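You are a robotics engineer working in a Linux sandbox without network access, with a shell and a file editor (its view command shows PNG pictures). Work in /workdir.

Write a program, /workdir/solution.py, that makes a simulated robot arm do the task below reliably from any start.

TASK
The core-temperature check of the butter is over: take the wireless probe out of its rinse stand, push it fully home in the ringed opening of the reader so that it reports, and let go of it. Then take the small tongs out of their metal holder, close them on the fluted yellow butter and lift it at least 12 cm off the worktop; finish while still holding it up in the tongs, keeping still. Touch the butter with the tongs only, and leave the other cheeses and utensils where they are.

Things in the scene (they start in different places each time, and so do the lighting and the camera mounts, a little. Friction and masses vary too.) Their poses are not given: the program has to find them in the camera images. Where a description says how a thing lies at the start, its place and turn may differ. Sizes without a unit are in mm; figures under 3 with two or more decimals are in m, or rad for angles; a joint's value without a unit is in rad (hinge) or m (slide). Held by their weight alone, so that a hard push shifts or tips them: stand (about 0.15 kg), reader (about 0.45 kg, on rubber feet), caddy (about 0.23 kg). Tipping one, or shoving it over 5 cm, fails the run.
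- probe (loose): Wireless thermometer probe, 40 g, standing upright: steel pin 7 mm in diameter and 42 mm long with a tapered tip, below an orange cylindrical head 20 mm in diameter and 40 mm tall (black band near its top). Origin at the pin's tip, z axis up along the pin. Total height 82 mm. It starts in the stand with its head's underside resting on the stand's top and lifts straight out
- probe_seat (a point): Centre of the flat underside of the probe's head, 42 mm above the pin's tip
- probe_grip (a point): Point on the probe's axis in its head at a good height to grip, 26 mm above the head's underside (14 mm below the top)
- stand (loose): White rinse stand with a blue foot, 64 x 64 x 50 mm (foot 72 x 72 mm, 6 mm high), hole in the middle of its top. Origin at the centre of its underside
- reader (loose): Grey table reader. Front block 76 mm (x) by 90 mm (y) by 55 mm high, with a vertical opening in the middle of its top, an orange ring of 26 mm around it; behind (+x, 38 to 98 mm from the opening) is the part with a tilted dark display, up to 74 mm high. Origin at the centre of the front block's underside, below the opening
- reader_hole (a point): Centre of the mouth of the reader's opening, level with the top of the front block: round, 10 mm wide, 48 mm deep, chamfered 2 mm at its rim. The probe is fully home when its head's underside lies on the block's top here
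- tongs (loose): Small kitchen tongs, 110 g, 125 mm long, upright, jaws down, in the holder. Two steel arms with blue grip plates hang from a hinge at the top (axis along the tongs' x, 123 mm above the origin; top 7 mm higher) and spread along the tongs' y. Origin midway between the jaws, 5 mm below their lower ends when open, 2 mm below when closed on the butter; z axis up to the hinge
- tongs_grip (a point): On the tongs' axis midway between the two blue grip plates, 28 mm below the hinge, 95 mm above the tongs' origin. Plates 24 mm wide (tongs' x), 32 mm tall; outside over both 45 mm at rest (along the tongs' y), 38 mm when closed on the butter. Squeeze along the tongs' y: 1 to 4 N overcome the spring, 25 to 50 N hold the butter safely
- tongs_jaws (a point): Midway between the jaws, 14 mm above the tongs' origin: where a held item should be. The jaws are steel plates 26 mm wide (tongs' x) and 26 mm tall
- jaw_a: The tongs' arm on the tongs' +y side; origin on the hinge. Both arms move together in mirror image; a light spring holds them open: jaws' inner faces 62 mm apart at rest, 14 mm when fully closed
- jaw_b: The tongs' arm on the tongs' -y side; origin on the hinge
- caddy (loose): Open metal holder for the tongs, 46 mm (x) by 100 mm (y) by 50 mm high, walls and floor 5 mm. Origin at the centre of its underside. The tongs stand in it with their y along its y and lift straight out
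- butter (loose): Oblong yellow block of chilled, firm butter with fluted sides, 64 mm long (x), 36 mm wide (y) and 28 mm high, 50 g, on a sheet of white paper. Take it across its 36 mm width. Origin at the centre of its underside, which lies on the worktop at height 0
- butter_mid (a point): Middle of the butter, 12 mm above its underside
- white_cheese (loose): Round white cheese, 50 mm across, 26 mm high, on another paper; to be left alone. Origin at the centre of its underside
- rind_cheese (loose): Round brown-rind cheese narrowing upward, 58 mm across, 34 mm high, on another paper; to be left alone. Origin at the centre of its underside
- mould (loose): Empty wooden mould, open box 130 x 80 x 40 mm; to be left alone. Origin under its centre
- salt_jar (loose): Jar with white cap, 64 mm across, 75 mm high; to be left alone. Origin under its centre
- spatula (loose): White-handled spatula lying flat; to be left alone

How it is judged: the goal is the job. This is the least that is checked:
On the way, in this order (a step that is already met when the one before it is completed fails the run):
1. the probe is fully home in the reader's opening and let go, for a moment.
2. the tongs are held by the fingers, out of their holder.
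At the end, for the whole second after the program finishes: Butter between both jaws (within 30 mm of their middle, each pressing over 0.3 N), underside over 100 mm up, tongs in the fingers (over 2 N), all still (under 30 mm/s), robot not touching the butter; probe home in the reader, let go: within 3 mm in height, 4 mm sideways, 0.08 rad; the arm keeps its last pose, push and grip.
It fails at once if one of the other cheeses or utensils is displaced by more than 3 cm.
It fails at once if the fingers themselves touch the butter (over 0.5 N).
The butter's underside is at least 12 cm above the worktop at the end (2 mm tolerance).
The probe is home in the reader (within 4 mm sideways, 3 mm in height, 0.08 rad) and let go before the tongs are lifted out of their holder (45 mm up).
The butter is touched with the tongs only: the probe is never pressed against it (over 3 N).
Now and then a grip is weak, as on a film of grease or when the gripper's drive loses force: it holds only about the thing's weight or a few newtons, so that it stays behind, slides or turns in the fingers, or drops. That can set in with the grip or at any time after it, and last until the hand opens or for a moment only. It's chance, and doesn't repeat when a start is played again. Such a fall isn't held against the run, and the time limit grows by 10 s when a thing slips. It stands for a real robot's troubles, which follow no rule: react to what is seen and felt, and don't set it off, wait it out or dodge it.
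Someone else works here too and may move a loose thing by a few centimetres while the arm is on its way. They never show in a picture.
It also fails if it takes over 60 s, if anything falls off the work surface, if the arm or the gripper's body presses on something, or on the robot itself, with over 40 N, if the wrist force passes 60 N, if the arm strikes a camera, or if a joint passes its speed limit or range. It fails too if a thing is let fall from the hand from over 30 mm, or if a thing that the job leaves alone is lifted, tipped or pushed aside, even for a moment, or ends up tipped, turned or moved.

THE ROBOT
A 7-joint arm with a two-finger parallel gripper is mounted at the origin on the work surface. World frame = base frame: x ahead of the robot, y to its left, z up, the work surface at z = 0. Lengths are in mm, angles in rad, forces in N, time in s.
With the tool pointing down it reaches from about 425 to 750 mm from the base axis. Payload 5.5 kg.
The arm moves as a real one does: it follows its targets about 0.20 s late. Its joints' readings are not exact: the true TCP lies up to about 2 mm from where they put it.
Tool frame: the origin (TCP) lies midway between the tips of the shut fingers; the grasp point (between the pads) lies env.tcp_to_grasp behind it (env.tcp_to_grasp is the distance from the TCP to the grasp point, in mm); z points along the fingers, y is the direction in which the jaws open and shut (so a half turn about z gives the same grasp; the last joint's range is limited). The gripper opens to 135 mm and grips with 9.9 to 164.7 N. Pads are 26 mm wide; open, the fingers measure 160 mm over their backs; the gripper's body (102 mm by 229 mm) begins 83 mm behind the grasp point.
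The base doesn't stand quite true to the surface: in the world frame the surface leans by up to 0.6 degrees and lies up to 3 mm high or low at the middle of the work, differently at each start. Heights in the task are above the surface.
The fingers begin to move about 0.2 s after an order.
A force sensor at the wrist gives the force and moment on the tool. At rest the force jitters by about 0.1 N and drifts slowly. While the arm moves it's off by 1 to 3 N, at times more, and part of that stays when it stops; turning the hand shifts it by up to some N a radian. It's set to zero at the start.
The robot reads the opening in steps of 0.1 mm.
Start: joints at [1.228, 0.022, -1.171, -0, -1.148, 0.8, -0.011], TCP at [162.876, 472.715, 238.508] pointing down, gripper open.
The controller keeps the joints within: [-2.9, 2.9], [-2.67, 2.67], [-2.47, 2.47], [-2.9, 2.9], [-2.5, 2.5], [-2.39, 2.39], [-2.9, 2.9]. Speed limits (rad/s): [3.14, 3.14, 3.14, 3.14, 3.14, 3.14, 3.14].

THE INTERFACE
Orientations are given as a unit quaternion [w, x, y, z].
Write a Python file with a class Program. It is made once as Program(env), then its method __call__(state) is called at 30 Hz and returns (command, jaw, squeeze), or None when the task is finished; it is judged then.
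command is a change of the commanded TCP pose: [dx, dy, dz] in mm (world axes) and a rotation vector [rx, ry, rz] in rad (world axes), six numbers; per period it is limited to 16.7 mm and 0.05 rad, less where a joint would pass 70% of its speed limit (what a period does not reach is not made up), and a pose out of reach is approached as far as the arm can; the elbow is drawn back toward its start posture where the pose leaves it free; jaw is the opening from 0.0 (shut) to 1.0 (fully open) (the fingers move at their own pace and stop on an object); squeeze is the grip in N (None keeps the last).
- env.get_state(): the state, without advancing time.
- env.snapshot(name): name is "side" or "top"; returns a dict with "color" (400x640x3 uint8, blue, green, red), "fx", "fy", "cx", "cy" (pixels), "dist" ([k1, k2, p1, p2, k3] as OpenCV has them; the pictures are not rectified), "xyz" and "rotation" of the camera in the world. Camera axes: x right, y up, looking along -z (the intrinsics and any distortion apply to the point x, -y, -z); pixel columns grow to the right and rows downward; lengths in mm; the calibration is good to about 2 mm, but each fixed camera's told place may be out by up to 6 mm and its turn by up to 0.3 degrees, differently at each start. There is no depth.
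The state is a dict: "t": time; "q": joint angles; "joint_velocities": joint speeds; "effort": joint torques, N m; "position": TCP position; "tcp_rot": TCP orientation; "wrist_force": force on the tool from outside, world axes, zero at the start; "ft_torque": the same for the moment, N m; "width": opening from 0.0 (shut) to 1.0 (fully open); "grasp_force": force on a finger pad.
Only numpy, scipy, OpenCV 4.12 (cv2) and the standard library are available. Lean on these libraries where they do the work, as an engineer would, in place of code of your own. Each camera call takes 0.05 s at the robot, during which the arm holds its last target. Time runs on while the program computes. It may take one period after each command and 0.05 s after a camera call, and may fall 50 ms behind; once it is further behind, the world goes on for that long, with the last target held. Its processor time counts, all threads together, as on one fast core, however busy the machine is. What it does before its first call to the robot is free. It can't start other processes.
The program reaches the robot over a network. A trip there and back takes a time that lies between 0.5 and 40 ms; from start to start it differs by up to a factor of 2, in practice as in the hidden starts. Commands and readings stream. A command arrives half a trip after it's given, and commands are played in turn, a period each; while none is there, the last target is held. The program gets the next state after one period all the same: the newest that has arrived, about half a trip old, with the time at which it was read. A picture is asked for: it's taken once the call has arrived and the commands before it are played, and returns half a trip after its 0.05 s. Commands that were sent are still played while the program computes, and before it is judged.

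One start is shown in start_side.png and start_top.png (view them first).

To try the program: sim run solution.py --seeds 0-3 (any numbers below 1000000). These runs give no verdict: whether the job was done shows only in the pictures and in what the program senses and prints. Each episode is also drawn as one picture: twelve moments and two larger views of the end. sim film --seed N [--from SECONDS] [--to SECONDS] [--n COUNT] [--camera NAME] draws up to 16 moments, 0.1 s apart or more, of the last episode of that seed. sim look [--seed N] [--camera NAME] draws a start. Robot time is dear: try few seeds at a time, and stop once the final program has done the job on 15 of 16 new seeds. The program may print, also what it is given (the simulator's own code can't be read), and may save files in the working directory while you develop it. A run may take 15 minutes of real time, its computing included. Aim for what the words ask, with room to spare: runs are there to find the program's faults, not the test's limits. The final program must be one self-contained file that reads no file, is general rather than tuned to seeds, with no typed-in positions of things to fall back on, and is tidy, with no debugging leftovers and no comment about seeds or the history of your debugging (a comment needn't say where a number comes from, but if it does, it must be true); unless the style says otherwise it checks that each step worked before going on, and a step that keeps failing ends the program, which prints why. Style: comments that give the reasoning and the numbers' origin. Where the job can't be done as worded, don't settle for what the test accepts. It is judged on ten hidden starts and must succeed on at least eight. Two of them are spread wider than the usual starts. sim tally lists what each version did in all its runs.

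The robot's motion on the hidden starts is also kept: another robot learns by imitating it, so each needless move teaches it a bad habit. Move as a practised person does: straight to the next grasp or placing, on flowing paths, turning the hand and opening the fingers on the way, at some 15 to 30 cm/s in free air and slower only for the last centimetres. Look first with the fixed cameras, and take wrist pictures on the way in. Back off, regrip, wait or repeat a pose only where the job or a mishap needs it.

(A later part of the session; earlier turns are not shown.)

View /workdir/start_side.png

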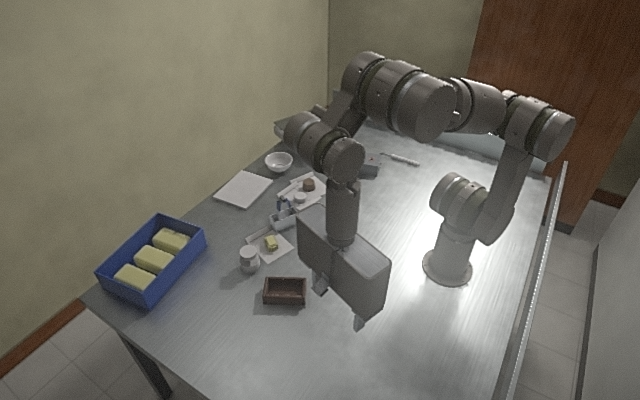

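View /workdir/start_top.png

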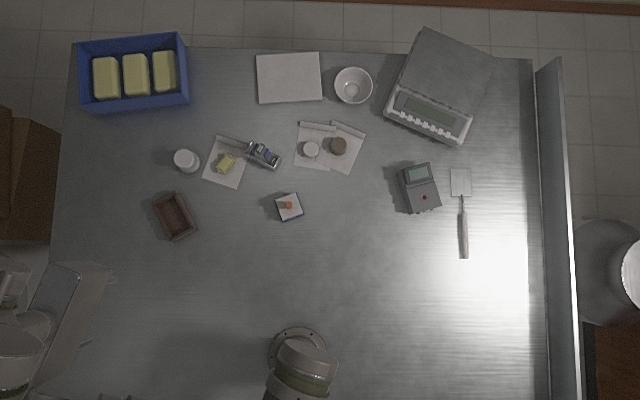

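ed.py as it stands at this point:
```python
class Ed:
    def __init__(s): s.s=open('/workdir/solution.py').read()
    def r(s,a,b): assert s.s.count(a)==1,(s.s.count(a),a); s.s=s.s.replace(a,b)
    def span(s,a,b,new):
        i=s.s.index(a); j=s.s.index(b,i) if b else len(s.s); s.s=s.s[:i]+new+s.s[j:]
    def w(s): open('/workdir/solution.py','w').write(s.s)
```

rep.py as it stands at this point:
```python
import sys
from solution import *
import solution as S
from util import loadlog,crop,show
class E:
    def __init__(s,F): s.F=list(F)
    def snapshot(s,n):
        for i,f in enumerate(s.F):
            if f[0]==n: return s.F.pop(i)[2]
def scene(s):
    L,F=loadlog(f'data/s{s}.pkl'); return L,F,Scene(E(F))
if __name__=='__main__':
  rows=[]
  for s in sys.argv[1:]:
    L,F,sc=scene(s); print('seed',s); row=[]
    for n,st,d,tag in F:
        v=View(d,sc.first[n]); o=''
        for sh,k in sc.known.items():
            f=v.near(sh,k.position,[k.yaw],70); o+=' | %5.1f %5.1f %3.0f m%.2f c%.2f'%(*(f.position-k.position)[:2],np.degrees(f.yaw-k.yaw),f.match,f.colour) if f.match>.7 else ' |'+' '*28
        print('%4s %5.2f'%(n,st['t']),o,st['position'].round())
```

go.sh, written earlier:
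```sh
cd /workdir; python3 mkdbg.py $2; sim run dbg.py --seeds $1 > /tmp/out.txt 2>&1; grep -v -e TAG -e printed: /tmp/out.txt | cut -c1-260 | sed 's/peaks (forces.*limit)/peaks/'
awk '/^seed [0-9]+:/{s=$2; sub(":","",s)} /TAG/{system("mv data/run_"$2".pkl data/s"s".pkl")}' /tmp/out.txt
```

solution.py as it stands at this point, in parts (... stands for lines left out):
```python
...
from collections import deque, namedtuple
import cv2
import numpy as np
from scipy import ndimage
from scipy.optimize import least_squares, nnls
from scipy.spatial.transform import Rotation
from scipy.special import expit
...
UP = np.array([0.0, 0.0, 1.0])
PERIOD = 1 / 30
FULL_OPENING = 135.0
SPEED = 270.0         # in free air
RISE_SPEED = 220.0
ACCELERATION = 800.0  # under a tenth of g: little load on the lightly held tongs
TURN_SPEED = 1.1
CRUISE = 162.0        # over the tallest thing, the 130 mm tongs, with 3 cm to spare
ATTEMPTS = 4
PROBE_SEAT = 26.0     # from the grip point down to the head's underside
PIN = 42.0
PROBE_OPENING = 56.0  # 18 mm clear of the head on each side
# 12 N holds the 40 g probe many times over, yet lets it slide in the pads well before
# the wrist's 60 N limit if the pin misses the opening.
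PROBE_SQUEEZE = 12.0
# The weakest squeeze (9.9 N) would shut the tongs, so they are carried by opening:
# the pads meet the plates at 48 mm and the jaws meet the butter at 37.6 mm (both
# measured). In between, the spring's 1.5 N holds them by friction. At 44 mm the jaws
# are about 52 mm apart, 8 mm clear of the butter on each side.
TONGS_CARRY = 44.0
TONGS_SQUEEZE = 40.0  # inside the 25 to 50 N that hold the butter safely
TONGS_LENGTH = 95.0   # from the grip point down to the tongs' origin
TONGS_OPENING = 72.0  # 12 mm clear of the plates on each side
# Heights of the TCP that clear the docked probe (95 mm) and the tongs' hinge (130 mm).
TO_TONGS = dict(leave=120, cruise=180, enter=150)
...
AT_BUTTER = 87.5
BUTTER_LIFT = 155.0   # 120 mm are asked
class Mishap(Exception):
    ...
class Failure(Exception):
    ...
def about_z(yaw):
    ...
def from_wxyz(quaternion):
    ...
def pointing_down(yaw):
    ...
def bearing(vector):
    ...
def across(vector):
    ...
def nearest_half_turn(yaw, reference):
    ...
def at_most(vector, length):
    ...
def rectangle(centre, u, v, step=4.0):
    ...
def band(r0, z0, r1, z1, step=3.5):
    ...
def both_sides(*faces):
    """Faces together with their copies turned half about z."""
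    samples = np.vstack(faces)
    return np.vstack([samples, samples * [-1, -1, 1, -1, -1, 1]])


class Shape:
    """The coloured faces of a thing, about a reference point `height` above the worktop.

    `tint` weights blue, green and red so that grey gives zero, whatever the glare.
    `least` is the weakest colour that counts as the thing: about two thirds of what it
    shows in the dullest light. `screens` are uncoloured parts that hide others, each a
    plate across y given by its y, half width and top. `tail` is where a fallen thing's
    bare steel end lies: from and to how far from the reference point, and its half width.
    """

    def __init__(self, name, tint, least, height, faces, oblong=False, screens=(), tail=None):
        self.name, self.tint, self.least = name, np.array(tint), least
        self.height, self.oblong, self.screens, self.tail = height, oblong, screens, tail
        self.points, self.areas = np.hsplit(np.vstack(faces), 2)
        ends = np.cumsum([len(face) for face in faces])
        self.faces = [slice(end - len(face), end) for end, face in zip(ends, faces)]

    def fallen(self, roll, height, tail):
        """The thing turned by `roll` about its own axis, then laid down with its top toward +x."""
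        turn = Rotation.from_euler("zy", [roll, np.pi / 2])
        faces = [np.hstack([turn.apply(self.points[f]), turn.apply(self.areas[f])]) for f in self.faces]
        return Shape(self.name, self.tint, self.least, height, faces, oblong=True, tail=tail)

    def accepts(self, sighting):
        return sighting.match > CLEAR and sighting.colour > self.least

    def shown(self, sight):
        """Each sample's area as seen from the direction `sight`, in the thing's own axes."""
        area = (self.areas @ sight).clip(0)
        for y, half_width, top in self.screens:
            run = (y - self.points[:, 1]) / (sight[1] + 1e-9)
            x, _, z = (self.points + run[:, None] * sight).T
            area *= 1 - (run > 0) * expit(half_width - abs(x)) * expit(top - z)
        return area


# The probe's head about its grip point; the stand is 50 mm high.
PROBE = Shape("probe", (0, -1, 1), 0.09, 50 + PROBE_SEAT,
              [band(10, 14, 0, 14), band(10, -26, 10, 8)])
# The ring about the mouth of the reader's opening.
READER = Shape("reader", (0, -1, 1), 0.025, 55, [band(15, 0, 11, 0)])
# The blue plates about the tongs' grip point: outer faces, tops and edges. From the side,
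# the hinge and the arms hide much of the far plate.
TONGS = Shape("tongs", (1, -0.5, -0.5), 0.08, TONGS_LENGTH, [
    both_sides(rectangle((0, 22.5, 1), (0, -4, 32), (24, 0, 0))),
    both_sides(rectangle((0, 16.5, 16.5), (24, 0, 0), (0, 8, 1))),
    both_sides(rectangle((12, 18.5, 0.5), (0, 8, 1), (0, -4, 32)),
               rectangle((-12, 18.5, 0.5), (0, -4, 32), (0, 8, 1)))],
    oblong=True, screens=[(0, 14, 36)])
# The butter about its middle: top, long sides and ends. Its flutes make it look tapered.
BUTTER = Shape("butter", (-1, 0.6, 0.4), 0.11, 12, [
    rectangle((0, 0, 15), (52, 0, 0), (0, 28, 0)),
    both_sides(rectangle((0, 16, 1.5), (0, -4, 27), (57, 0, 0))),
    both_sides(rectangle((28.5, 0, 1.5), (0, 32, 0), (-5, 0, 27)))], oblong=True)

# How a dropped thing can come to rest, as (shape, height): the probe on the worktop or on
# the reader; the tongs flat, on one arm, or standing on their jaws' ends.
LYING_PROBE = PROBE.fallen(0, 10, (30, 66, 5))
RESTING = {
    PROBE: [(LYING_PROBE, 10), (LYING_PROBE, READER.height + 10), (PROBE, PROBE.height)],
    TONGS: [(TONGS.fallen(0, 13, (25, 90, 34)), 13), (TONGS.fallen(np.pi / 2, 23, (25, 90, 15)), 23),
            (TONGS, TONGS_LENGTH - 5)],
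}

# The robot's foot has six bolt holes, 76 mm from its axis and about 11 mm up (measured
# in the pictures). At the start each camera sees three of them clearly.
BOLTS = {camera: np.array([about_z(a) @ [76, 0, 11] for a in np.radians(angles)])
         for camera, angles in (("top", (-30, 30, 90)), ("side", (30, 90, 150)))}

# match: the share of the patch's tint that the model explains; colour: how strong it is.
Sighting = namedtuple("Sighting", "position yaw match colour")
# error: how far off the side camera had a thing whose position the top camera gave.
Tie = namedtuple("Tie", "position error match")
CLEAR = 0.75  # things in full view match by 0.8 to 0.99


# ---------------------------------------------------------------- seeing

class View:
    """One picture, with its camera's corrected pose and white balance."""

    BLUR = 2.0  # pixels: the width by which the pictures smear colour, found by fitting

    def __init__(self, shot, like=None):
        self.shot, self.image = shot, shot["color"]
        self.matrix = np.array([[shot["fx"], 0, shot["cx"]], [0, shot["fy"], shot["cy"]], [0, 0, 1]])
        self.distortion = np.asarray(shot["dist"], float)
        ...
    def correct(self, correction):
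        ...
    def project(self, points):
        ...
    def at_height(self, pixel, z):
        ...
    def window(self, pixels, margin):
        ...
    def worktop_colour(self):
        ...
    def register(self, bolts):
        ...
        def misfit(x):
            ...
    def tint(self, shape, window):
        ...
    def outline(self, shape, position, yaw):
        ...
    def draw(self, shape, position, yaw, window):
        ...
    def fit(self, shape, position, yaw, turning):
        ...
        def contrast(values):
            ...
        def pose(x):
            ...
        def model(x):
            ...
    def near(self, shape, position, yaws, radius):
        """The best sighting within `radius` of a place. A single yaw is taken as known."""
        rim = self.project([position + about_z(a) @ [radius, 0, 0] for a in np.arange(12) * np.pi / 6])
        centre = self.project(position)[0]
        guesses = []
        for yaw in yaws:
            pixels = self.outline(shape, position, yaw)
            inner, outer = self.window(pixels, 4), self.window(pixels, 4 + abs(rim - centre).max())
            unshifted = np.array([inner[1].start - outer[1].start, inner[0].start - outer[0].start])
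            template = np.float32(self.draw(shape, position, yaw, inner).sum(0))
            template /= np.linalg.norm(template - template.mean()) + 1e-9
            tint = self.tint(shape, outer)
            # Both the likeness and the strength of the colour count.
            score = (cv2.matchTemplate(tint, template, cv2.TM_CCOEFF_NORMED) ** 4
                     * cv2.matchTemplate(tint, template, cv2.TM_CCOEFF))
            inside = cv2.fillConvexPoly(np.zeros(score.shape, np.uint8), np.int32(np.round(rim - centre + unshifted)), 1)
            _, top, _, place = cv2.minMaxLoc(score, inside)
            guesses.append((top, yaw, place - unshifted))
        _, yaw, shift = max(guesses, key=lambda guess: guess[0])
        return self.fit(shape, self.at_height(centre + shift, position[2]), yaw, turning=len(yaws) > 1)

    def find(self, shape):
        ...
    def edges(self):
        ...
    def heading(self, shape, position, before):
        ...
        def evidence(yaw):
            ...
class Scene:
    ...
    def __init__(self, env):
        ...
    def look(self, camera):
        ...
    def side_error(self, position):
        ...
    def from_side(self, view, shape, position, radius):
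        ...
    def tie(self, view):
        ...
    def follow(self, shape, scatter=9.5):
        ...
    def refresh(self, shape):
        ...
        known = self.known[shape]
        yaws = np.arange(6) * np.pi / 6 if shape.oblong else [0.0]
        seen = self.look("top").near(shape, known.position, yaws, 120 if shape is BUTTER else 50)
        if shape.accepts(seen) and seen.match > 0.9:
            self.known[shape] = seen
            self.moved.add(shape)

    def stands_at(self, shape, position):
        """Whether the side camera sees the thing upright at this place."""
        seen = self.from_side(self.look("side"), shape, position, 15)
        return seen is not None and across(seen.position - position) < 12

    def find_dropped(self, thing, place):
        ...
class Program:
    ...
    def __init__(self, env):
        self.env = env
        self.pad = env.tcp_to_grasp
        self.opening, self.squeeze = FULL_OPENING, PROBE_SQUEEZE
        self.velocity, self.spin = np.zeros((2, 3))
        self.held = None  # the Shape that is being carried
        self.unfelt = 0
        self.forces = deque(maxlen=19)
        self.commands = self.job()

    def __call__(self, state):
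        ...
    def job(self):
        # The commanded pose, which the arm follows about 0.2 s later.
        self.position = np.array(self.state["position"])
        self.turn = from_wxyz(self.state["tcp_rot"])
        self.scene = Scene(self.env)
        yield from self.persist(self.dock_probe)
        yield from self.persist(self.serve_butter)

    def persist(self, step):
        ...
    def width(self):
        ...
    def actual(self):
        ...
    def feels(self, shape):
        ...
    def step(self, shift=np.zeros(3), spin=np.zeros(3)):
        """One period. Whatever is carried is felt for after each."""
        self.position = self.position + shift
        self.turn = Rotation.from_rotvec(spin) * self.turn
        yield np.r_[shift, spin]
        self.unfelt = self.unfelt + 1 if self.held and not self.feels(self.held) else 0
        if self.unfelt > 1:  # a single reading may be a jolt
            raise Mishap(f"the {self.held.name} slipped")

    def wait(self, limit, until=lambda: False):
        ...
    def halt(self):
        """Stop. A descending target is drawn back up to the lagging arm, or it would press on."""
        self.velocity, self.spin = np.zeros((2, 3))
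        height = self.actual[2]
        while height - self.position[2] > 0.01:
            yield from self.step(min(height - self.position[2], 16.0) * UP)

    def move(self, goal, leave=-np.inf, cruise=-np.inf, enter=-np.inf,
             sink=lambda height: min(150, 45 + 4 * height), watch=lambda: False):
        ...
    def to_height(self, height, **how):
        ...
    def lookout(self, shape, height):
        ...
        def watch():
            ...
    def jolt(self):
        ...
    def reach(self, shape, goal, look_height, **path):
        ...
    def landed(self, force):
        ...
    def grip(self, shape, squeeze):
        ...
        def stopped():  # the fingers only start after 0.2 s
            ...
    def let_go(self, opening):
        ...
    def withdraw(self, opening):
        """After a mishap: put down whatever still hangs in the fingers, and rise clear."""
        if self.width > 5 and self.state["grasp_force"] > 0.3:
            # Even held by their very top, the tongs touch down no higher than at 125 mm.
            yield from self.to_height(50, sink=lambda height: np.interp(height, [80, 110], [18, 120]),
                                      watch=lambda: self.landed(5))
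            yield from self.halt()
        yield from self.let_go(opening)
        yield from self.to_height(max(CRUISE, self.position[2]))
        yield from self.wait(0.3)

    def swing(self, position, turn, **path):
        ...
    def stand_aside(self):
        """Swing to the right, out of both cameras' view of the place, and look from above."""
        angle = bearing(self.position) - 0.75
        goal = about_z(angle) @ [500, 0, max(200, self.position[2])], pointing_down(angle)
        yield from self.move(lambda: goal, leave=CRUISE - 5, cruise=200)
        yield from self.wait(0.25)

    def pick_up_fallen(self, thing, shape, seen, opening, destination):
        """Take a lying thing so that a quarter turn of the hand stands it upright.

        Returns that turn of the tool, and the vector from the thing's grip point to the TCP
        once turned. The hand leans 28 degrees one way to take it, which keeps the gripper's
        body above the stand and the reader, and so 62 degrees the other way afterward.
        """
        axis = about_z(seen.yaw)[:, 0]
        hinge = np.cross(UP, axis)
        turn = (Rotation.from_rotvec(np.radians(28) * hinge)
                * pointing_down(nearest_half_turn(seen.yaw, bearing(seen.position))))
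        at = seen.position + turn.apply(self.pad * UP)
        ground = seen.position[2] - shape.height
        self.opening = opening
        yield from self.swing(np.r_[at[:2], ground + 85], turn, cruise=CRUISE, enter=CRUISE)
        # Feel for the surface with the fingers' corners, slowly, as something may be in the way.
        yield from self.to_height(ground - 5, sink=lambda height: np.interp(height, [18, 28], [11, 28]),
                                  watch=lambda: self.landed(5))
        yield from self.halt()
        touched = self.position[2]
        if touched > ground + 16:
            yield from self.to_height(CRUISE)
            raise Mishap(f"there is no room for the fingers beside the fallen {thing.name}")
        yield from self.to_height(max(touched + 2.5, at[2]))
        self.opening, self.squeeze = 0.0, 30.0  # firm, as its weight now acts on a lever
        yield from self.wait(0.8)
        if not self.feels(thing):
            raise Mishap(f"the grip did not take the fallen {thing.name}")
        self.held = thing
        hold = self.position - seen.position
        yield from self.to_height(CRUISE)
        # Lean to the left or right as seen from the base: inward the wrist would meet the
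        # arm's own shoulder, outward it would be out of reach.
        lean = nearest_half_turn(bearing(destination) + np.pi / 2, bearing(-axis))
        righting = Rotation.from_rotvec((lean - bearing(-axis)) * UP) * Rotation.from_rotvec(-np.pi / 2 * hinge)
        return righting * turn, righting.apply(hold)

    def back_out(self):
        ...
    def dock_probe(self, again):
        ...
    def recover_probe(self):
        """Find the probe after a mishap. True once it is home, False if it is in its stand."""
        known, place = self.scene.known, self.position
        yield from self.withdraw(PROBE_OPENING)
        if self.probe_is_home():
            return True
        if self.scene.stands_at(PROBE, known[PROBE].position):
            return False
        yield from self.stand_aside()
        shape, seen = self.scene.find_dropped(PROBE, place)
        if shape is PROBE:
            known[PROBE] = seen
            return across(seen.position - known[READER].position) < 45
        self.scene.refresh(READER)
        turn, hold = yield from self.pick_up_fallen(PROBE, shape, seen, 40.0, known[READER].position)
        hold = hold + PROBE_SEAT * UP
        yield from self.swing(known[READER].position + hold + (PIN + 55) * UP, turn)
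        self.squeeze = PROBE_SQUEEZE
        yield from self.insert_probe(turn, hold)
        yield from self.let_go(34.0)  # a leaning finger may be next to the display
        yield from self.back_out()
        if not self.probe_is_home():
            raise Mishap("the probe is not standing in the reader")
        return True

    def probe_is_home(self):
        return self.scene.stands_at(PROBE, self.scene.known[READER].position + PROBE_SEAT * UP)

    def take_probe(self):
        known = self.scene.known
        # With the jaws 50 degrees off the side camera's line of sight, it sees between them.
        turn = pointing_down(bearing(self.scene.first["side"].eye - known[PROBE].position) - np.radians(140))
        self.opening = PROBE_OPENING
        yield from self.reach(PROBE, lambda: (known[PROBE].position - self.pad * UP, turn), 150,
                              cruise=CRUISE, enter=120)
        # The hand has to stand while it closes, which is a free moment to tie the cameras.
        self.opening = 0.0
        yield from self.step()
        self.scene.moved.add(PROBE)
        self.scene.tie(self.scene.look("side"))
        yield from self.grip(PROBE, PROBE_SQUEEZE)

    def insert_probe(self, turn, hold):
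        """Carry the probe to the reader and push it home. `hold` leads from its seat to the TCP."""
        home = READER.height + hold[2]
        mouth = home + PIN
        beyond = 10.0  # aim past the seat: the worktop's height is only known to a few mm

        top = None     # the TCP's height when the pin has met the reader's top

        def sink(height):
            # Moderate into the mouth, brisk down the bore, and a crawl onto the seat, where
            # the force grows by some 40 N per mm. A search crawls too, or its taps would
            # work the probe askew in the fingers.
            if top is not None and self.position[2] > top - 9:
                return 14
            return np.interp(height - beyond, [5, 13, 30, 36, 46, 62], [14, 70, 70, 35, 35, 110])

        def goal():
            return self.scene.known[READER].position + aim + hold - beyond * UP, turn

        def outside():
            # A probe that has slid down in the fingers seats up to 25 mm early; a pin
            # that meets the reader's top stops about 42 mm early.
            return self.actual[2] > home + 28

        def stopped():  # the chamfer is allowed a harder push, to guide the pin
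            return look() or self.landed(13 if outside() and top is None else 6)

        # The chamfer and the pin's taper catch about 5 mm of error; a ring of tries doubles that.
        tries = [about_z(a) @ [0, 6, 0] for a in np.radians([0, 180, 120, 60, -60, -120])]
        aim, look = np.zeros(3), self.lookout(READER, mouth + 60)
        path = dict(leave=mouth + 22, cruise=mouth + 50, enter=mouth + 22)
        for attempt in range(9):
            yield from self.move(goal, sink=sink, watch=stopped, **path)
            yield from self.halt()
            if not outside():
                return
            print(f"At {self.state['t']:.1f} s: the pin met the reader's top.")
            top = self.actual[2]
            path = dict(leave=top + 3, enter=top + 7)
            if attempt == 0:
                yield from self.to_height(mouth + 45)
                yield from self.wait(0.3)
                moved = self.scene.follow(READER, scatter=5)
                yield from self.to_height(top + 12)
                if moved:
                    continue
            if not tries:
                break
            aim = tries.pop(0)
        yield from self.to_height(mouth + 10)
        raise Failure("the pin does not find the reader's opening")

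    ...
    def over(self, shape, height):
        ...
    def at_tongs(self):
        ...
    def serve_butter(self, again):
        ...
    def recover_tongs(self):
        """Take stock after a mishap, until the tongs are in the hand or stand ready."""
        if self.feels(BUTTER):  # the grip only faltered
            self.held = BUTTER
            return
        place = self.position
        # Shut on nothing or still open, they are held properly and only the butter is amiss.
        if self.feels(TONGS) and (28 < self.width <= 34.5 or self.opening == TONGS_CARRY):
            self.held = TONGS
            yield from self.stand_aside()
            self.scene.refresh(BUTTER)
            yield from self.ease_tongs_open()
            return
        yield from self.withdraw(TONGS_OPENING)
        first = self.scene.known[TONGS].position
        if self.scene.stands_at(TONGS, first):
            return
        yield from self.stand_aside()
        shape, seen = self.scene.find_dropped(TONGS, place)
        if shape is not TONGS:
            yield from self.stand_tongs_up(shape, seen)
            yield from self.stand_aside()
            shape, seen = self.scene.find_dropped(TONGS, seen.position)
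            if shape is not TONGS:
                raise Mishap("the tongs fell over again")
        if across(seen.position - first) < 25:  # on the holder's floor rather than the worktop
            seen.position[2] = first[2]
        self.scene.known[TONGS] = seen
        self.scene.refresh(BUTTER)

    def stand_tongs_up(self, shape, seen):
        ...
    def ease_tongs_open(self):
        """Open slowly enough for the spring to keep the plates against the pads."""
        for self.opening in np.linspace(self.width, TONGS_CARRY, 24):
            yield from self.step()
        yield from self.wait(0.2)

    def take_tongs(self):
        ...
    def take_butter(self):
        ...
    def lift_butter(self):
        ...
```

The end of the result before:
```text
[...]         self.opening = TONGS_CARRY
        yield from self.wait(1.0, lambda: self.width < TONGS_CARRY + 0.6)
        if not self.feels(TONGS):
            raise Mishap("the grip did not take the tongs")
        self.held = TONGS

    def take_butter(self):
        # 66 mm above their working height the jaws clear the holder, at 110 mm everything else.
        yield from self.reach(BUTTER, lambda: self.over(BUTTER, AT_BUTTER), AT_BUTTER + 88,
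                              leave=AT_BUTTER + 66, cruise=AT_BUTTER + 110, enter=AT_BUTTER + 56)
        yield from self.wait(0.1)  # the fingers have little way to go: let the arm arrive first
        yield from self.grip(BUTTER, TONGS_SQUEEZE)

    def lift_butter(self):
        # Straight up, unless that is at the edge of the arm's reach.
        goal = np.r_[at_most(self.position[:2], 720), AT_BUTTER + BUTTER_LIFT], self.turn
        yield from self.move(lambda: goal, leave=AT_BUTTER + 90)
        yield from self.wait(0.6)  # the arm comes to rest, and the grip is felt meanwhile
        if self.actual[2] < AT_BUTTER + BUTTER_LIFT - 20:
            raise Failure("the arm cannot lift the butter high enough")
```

```bash
cd /workdir; python3 - <<'E'
from ed import Ed
e=Ed()
e.r("def stands_at(self, shape, position):","def stands_at(self, shape, position, match=CLEAR):")
e.r("seen is not None and across(seen.position - position) < 12","seen is not None and seen.match > match and across(seen.position - position) < 11")
e.r("        return self.scene.stands_at(PROBE, self.scene.known[READER].position + PROBE_SEAT * UP)","""        # The bare ring can match the probe's head by up to 0.9; the head itself matches by 0.98.
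        return self.scene.stands_at(PROBE, self.scene.known[READER].position + PROBE_SEAT * UP, match=0.93)""")
e.span('        """Stop. A desc','    def move(','''        """Stop, drawing the target's height back to the lagging arm.

        A descending arm would otherwise press on. A rising one is left 20 mm to brake in,
        so that it does not come back down on what has just slipped.
        """
        self.velocity, self.spin = np.zeros((2, 3))
        height = np.clip(self.position[2], self.actual[2], self.actual[2] + 20)
        while abs(height - self.position[2]) > 0.01:
            yield from self.step(at_most((height - self.position[2]) * UP, 16.0))

''')
e.r('''            yield from self.to_height(50, sink=lambda height: np.interp(height, [80, 110], [18, 120]),
                                      watch=lambda: self.landed(5))''','''            yield from self.to_height(min(72, self.position[2]), watch=lambda: self.landed(5),
                                      sink=lambda height: np.interp(height, [55, 85], [20, 120]))''')
e.r("        self.unfelt = self.unfelt + 1 if","        if self.held or self.actual[2] < 140:\n            self.workplace = np.array(self.actual)\n        self.unfelt = self.unfelt + 1 if")
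e.r('''        self.scene = Scene(self.env)
''','''        self.workplace = self.position  # where the hand last had, or was down among, the things
        self.scene = Scene(self.env)
''')
e.r("out of both cameras' view of the place, and look from above.","so that both cameras see where the hand has been working.")
e.r("angle = bearing(self.position) - 0.75","angle = bearing(self.workplace) - 0.75")
e.r("known, place = self.scene.known, self.position","known = self.scene.known"); e.r("        place = self.position\n","")
e.r("find_dropped(PROBE, place)","find_dropped(PROBE, self.workplace)"); e.r("find_dropped(TONGS, place)","find_dropped(TONGS, self.workplace)")
e.r("pixels: the width by which the pictures smear colour, found by fitting","pixels: about how far the pictures smear colour")
e.r("""which keeps the gripper's
        body above the stand and the reader, and so 62 degrees the other way afterward.""","""which keeps the gripper's
        body about 7 cm up, and so 62 degrees the other way afterward.""")
e.r("catch about 5 mm of error; a ring of tries doubles that.","catch a few mm of error; a ring of tries adds 6 mm.")
e.r("a few mm\n\n        top = None","a few mm\n        top = None")
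e.r("""            inside = cv2.fillConvexPoly(np.zeros(score.shape, np.uint8), np.int32(np.round(rim - centre + unshifted)), 1)
""","""            inside = np.zeros(score.shape, np.uint8)
            cv2.fillConvexPoly(inside, np.int32(np.round(rim - centre + unshifted)), 1)
""")
e.r("""        for self.opening in np.linspace(self.width, TONGS_CARRY, 24):
""","""        for opening in np.linspace(self.width, TONGS_CARRY, 24):
            self.opening = opening
""")
e.r("the spring's 1.5 N","the spring's 1.4 N")
e.r("        self.unfelt = 0\n        self.forces","        self.unfelt = 0   # periods for which it has not been felt\n        self.forces")
e.w()
E
awk 'length>115' solution.py; python3 -m pyflakes solution.py 2>&1 | head; sim run solution.py --seeds 100-107 | cut -c1-220 | sed 's/peaks (forces.*limit)/peaks/' | grep -v printed
```

```text
seed 100: ran (17.37 s, 0.28 s of it while the program computed)
  peaks: {'wrist_N': 18.51, 'joint_speed': 0.22}
    Done: the probe is home and the butter is held up in the tongs.
seed 101: ran (17.36 s, 0.3 s of it while the program computed)
  peaks: {'wrist_N': 15.96, 'joint_speed': 0.26}
    Done: the probe is home and the butter is held up in the tongs.
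seed 102: ran (15.69 s, 0.28 s of it while the program computed)
  peaks: {'wrist_N': 22.87, 'joint_speed': 0.2}; upsets: ['reader was moved 26 mm at 5.0 s']
    Following the reader, moved by 27 mm.
    At 6.8 s: the pin met the reader's top.
    At 8.9 s: the pin met the reader's top.
    At 10.1 s: the pin met the reader's top.
    At 11.0 s: the pin met the reader's top.
    At 12.0 s: the pin met the reader's top.
    At 13.2 s: the pin met the reader's top.
    At 14.2 s: the pin met the reader's top.
    Giving up: the pin does not find the reader's opening.
seed 103: ran (18.57 s, 0.33 s of it while the program computed)
  peaks: {'wrist_N': 15.44, 'joint_speed': 0.21}; upsets: ['reader was moved 18 mm at 5.4 s']
    Following the reader, moved by 16 mm.
    Done: the probe is home and the butter is held up in the tongs.
seed 104: ran (16.45 s, 0.26 s of it while the program computed)
  peaks: {'wrist_N': 14.46, 'joint_speed': 0.23}
    Done: the probe is home and the butter is held up in the tongs.
seed 105: ran (17.32 s, 0.23 s of it while the program computed)
  peaks: {'wrist_N': 20.69, 'joint_speed': 0.33}; upsets: ['reader was moved 29 mm at 5.6 s']
    Following the reader, moved by 29 mm.
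    Done: the probe is home and the butter is held up in the tongs.
seed 106: ran (16.9 s, 0.31 s of it while the program computed)
  peaks: {'wrist_N': 19.34, 'joint_speed': 0.3}
    Done: the probe is home and the butter is held up in the tongs.
seed 107: ran (17.82 s, 0.33 s of it while the program computed)
  peaks: {'wrist_N': 19.3, 'joint_speed': 0.24}
    Done: the probe is home and the butter is held up in the tongs.
seed 100 drawn, picture: /workdir/pics/film_35_100.png
seed 101 drawn, picture: /workdir/pics/film_35_101.png
seed 102 drawn, picture: /workdir/pics/film_35_102.png
seed 103 drawn, picture: /workdir/pics/film_35_103.png
seed 104 drawn, picture: /workdir/pics/film_35_104.png
seed 105 drawn, picture: /workdir/pics/film_35_105.png
seed 106 drawn, picture: /workdir/pics/film_35_106.png
seed 107 drawn, picture: /workdir/pics/film_35_107.png
8 run
```

```bash
cd /workdir; export OMP_NUM_THREADS=1; bash go.sh 102; python3 rep.py 102; python3 - <<'E'
from rep import *
L,F,sc=scene(102)
print(sc.first['top'].correction,sc.first['side'].correction)
show(L,3.4,4.6,2)
for i,l in enumerate(L):
    if 'insert_probe/halt' in l['tag']: show([L[i-4],l,L[i+1],L[i+3]]); print()
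r=[]
for f in F:
    v=View(f[2],sc.first[f[0]]); r.append(crop(v.image,v.project(sc.known[READER].position)[0],32,10))
r+=[r[0]*0]*6
cv2.imwrite('/tmp/m0.png',np.vstack([np.hstack(r[:3]),np.hstack(r[3:6])]))
E
```

View /tmp/m0.png

```text
seed 102: ran (15.66 s, 0.24 s of it while the program computed)
  peaks: {'wrist_N': 22.85, 'joint_speed': 0.2}; upsets: ['reader was moved 26 mm at 5.0 s']
    probe 539 10 0 m0.99; reader 564 -267 0 m0.96; tongs 452 212 30 m0.98; butter 681 -90 -10 m0.99;
    Following the reader, moved by 27 mm.
    At 6.8 s: the pin met the reader's top.
    At 8.9 s: the pin met the reader's top.
    At 10.1 s: the pin met the reader's top.
    At 10.9 s: the pin met the reader's top.
    At 12.0 s: the pin met the reader's top.
    At 13.1 s: the pin met the reader's top.
    At 14.2 s: the pin met the reader's top.
    Giving up: the pin does not find the reader's opening.
seed 102 drawn, picture: /workdir/pics/film_36_102.png
1 run
seed 102
 top  0.00  |  -0.0  -0.0   0 m0.99 c0.21 |   0.8  -0.3   0 m0.94 c0.05 |  -0.0   0.0   0 m0.98 c0.24 |   0.0  -0.0   0 m0.99 c0.20 [163. 472. 238.]
side  0.00  |  -3.1   1.0   0 m0.97 c0.12 |                             |                             |  -6.4   1.6   0 m0.97 c0.19 [163. 472. 238.]
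side  2.95  |  -3.0   1.5   0 m0.97 c0.09 |  -1.7  -3.8   0 m0.97 c0.04 |   0.8  -6.2   0 m0.98 c0.07 |  -3.1   3.0   0 m0.96 c0.21 [531.  17. 148.]
side  3.50  |  -3.8   1.8   0 m0.94 c0.09 |  -4.2  -3.4   0 m0.91 c0.04 |   1.0  -6.6   0 m0.98 c0.08 |                             [539.  11.  75.]
side  5.68  |                             | -24.6  11.5   0 m0.92 c0.04 |   0.3  -7.7   0 m0.96 c0.09 |  -6.2   1.2   0 m0.97 c0.18 [ 562. -249.  153.]
side  7.47  |                             | -25.5  11.3   0 m0.93 c0.05 |   0.1  -7.8   0 m0.96 c0.09 |  -6.4   1.6   0 m0.97 c0.18 [ 542. -252.  156.]
[-2.44387869e+00 -1.35513926e+00  4.52484257e-01 -1.30892090e-03
  2.49500984e-03  4.02326623e-04] [-7.89121198e-01  1.80413874e+00 -1.63159915e+00  2.53014649e-03
  6.94892083e-04 -4.56929935e-04]
3.40 /take_probe/reach/move [ 538.6   10.8   85.8] [ -0.0  -0.9 -20.8] F [ 0.3  1.6 -0.8] M [ 3.3  1.7 -0.6] w 56.0/56.0 g 0.0
3.47 dock_probe/take_probe [ 538.6   10.8   78.5] [  0.0  -0.8 -14.0] F [-0.2  1.4 -0.6] M [ 2.5  2.8  0.1] w 56.0/0.0 g 0.0
3.58 e/take_probe/grip/wait [ 538.6   10.7   69.9] [ 0.0 -0.7 -5.4] F [ 0.2 -0.0 -0.9] M [ 1.7  2.7 -0.4] w 56.0/0.0 g 0.0
3.65 e/take_probe/grip/wait [ 538.6   10.6   67.5] [ 0.0 -0.7 -3.0] F [ 0.3  0.6 -1.0] M [ 2.4  3.1  0.2] w 56.0/0.0 g 0.0
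3.72 e/take_probe/grip/wait [ 538.7   10.6   66.4] [-0.1 -0.6 -1.9] F [ 0.4  0.3  0.2] M [ 2.5  2.7 -0.7] w 51.6/0.0 g 0.0
3.78 e/take_probe/grip/wait [ 538.8   10.6   65.8] [-0.2 -0.6 -1.3] F [ 0.4  0.6  0.2] M [ 1.1  2.3  0.5] w 40.5/0.0 g 0.0
3.85 e/take_probe/grip/wait [ 538.8   10.6   65.5] [-0.2 -0.6 -1.0] F [ 0.3  0.1  0.2] M [ 1.6  3.6  0.5] w 27.6/0.0 g 0.0
3.92 e/take_probe/grip/wait [ 538.8   10.6   65.4] [-0.2 -0.6 -0.9] F [ 0.3  1.1  1.2] M [16.3  1.4 -0.1] w 19.6/0.0 g 11.9
3.98 robe/insert_probe/move [ 538.9   10.6   65.4] [-0.3 -0.6  0.9] F [ 0.3  0.3  2.0] M [ 3.6  6.9 -0.8] w 19.6/0.0 g 11.9
4.05 robe/insert_probe/move [ 538.9   10.6   65.4] [-0.3 -0.6  9.8] F [ 0.1  0.1  2.7] M [ 2.8  9.4  0.2] w 19.6/0.0 g 11.9
4.12 robe/insert_probe/move [ 538.9   10.6   65.4] [-0.3 -0.6 24.3] F [-0.1  0.1  2.6] M [ 1.7  8.8  0.8] w 19.6/0.0 g 11.9
4.18 robe/insert_probe/move [ 539.5   10.6   65.9] [-0.8 -0.6 38.4] F [-0.8  0.8 -2.4] M [ 2.2 13.0 -0.9] w 19.6/0.0 g 11.9
4.25 robe/insert_probe/move [ 540.7   10.6   71.6] [-2.1 -0.6 47.3] F [ 1.2  2.2 -1.5] M [ 3.3 -7.7 -0.7] w 19.6/0.0 g 11.9
4.32 robe/insert_probe/move [ 539.2   10.6   82.0] [-0.6 -0.6 51.6] F [-0.3  1.9 -1.5] M [ 2.3  6.4  0.3] w 19.6/0.0 g 11.9
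4.38 robe/insert_probe/move [ 539.1   10.6   95.4] [-0.2 -4.1 51.3] F [ 2.4  0.6 -0.2] M [ 1.5  5.1  1.4] w 19.6/0.0 g 11.9
4.45 robe/insert_probe/move [ 540.0   10.5  109.5] [ -0.3 -12.1  46.5] F [ 0.2  0.1 -0.6] M [13.1  0.2 -0.6] w 19.6/0.0 g 11.9
4.52 robe/insert_probe/move [ 540.5    9.1  123.2] [  0.3 -23.3  38.0] F [ 1.9  1.2 -0.3] M [ 14.3   2.4   1.1] w 19.6/0.0 g 11.9
4.58 robe/insert_probe/move [ 541.1    5.2  135.3] [  1.3 -36.4  26.2] F [-0.8  2.8 -0.1] M [ 18.8   4.0   0.0] w 19.6/0.0 g 11.9
6.64 robe/insert_probe/move [ 540.9 -252.0  114.3] [ 0.6  0.1 -8.4] F [ 0.8  0.7 -0.3] M [ 3.2  2.1 -0.7] w 19.6/0.0 g 11.9
6.78 robe/insert_probe/halt [ 540.9 -251.5  110.3] [ 0.6 -0.4  0.0] F [-0.2  0.5 20.2] M [-14.2  13.6  -0.6] w 19.6/0.0 g 11.9
6.81 t_probe/to_height/move [ 541.2 -251.7  109.9] [ 0.2 -0.2  2.2] F [ 0.1 -0.7 24.6] M [-45.6  21.2  -1.0] w 19.6/0.0 g 12.0
6.88 t_probe/to_height/move [ 541.7 -251.9  109.5] [-0.2  0.0 11.5] F [ 0.3 -1.5 20.3] M [-44.4  19.0   0.5] w 19.6/0.0 g 12.0

8.72 robe/insert_probe/move [ 541.6 -245.6  111.8] [-0.1 -0.3 -3.8] F [ 0.2  0.4 -0.0] M [ 2.9  3.9 -0.5] w 19.6/0.0 g 12.0
8.86 robe/insert_probe/halt [ 542.0 -245.7  110.5] [-0.5 -0.1  0.0] F [-0.1  0.9  8.1] M [12.8 10.6 -0.8] w 19.6/0.0 g 12.0
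8.89 robe/insert_probe/move [ 542.2 -245.8  110.3] [-0.7 -0.1  2.0] F [-0.3  1.1 11.5] M [18.3 15.7 -0.9] w 19.6/0.0 g 12.0
8.96 robe/insert_probe/move [ 542.4 -245.9  110.1] [-0.9 -1.1  7.1] F [-0.7  1.1 11.8] M [ 23.7  25.9   0.7] w 19.6/0.0 g 12.0

9.89 robe/insert_probe/move [ 541.7 -257.6  112.8] [-0.3 -0.3 -6.7] F [ 0.5 -0.3  0.0] M [ 2.4  0.7  0.1] w 19.6/0.0 g 12.0
10.03 robe/insert_probe/halt [ 541.7 -257.6  109.9] [-0.2 -0.3  0.0] F [-0.5  0.5  8.0] M [ 8.8 15.2 -0.9] w 19.6/0.0 g 12.0
10.06 robe/insert_probe/move [ 541.9 -257.8  109.5] [-0.5 -0.1  2.2] F [-0.1  0.4  7.6] M [  1.1  21.1   0.5] w 19.6/0.0 g 12.0
10.12 robe/insert_probe/move [ 541.6 -257.7  108.6] [-1.2  0.4  7.9] F [-1.5 -0.3 -1.4] M [-28.9  48.4   0.7] w 19.6/0.0 g 12.0

10.76 robe/insert_probe/move [ 535.2 -254.6  111.9] [ 1.1 -0.3 -3.4] F [ 1.1  0.4 -0.2] M [ 2.8  2.5 -0.2] w 19.6/0.0 g 12.0
10.89 robe/insert_probe/halt [ 535.2 -254.6  110.5] [ 1.1 -0.3  0.0] F [ 0.3  0.6  6.6] M [18.5 15.4 -0.9] w 19.6/0.0 g 12.0
10.93 robe/insert_probe/move [ 535.5 -254.7  110.3] [ 0.8 -0.2  1.9] F [-0.1  0.9  9.0] M [25.7 22.3 -0.7] w 19.6/0.0 g 12.0
10.99 robe/insert_probe/move [ 535.6 -254.8  110.2] [ 0.7  1.1  7.1] F [-0.4  1.3  7.8] M [31.1 28.5 -0.3] w 19.6/0.0 g 12.0

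11.82 robe/insert_probe/move [ 535.5 -248.2  112.6] [ 0.7 -0.7 -6.0] F [ 0.4  0.2 -0.5] M [ 1.6  1.4  0.3] w 19.6/0.0 g 12.0
11.96 robe/insert_probe/halt [ 534.9 -247.8  110.3] [ 1.4 -1.0  0.0] F [  0.5   1.0  10.9] M [17.3 12.5 -0.0] w 19.6/0.0 g 12.0
11.99 robe/insert_probe/move [ 535.2 -248.0  110.0] [ 1.1 -0.9  2.0] F [  0.3   0.8  14.3] M [ 14.4  21.2   0.8] w 19.6/0.0 g 12.0
12.06 robe/insert_probe/move [ 535.4 -248.0  109.9] [ 2.1 -0.8  7.2] F [-0.6  0.7 14.8] M [16.8 28.9 -0.1] w 19.6/0.0 g 12.0

12.96 robe/insert_probe/move [ 546.9 -248.6  113.0] [-0.2 -0.3 -6.7] F [ 0.7  0.1  0.5] M [-0.6 -3.2 -0.4] w 19.6/0.0 g 12.0
13.09 robe/insert_probe/halt [ 547.0 -248.7  110.4] [-0.3 -0.2  0.0] F [ 0.4  0.8  9.6] M [13.7  9.2 -0.4] w 19.6/0.0 g 12.0
13.12 robe/insert_probe/move [ 547.4 -248.8  110.1] [-0.7 -0.0  2.1] F [  0.3   0.7  14.8] M [ 22.5  15.5   0.5] w 19.6/0.0 g 12.0
13.19 robe/insert_probe/move [ 547.7 -249.0  110.0] [-1.1 -1.0  7.2] F [-0.8  0.9 14.0] M [21.4 31.6 -0.3] w 19.6/0.0 g 12.0

14.03 robe/insert_probe/move [ 546.5 -254.3  112.9] [ 0.1 -0.6 -6.5] F [ 0.4  0.3  0.1] M [ 4.3  5.7 -0.5] w 19.6/0.0 g 12.0
14.16 robe/insert_probe/halt [ 546.5 -254.4  110.5] [ 0.2 -0.5  0.0] F [ 0.2  0.7  7.3] M [12.7 10.0 -0.8] w 19.6/0.0 g 12.0
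14.19 t_probe/to_height/move [ 546.9 -254.6  110.1] [-0.3 -0.3  2.1] F [-0.1  0.9 12.8] M [25.2 18.0 -1.3] w 19.6/0.0 g 12.0
14.26 t_probe/to_height/move [ 547.3 -254.8  110.0] [-0.6 -0.1  9.0] F [-0.7  1.4 12.9] M [35.9 33.2 -0.1] w 19.6/0.0 g 12.0
```

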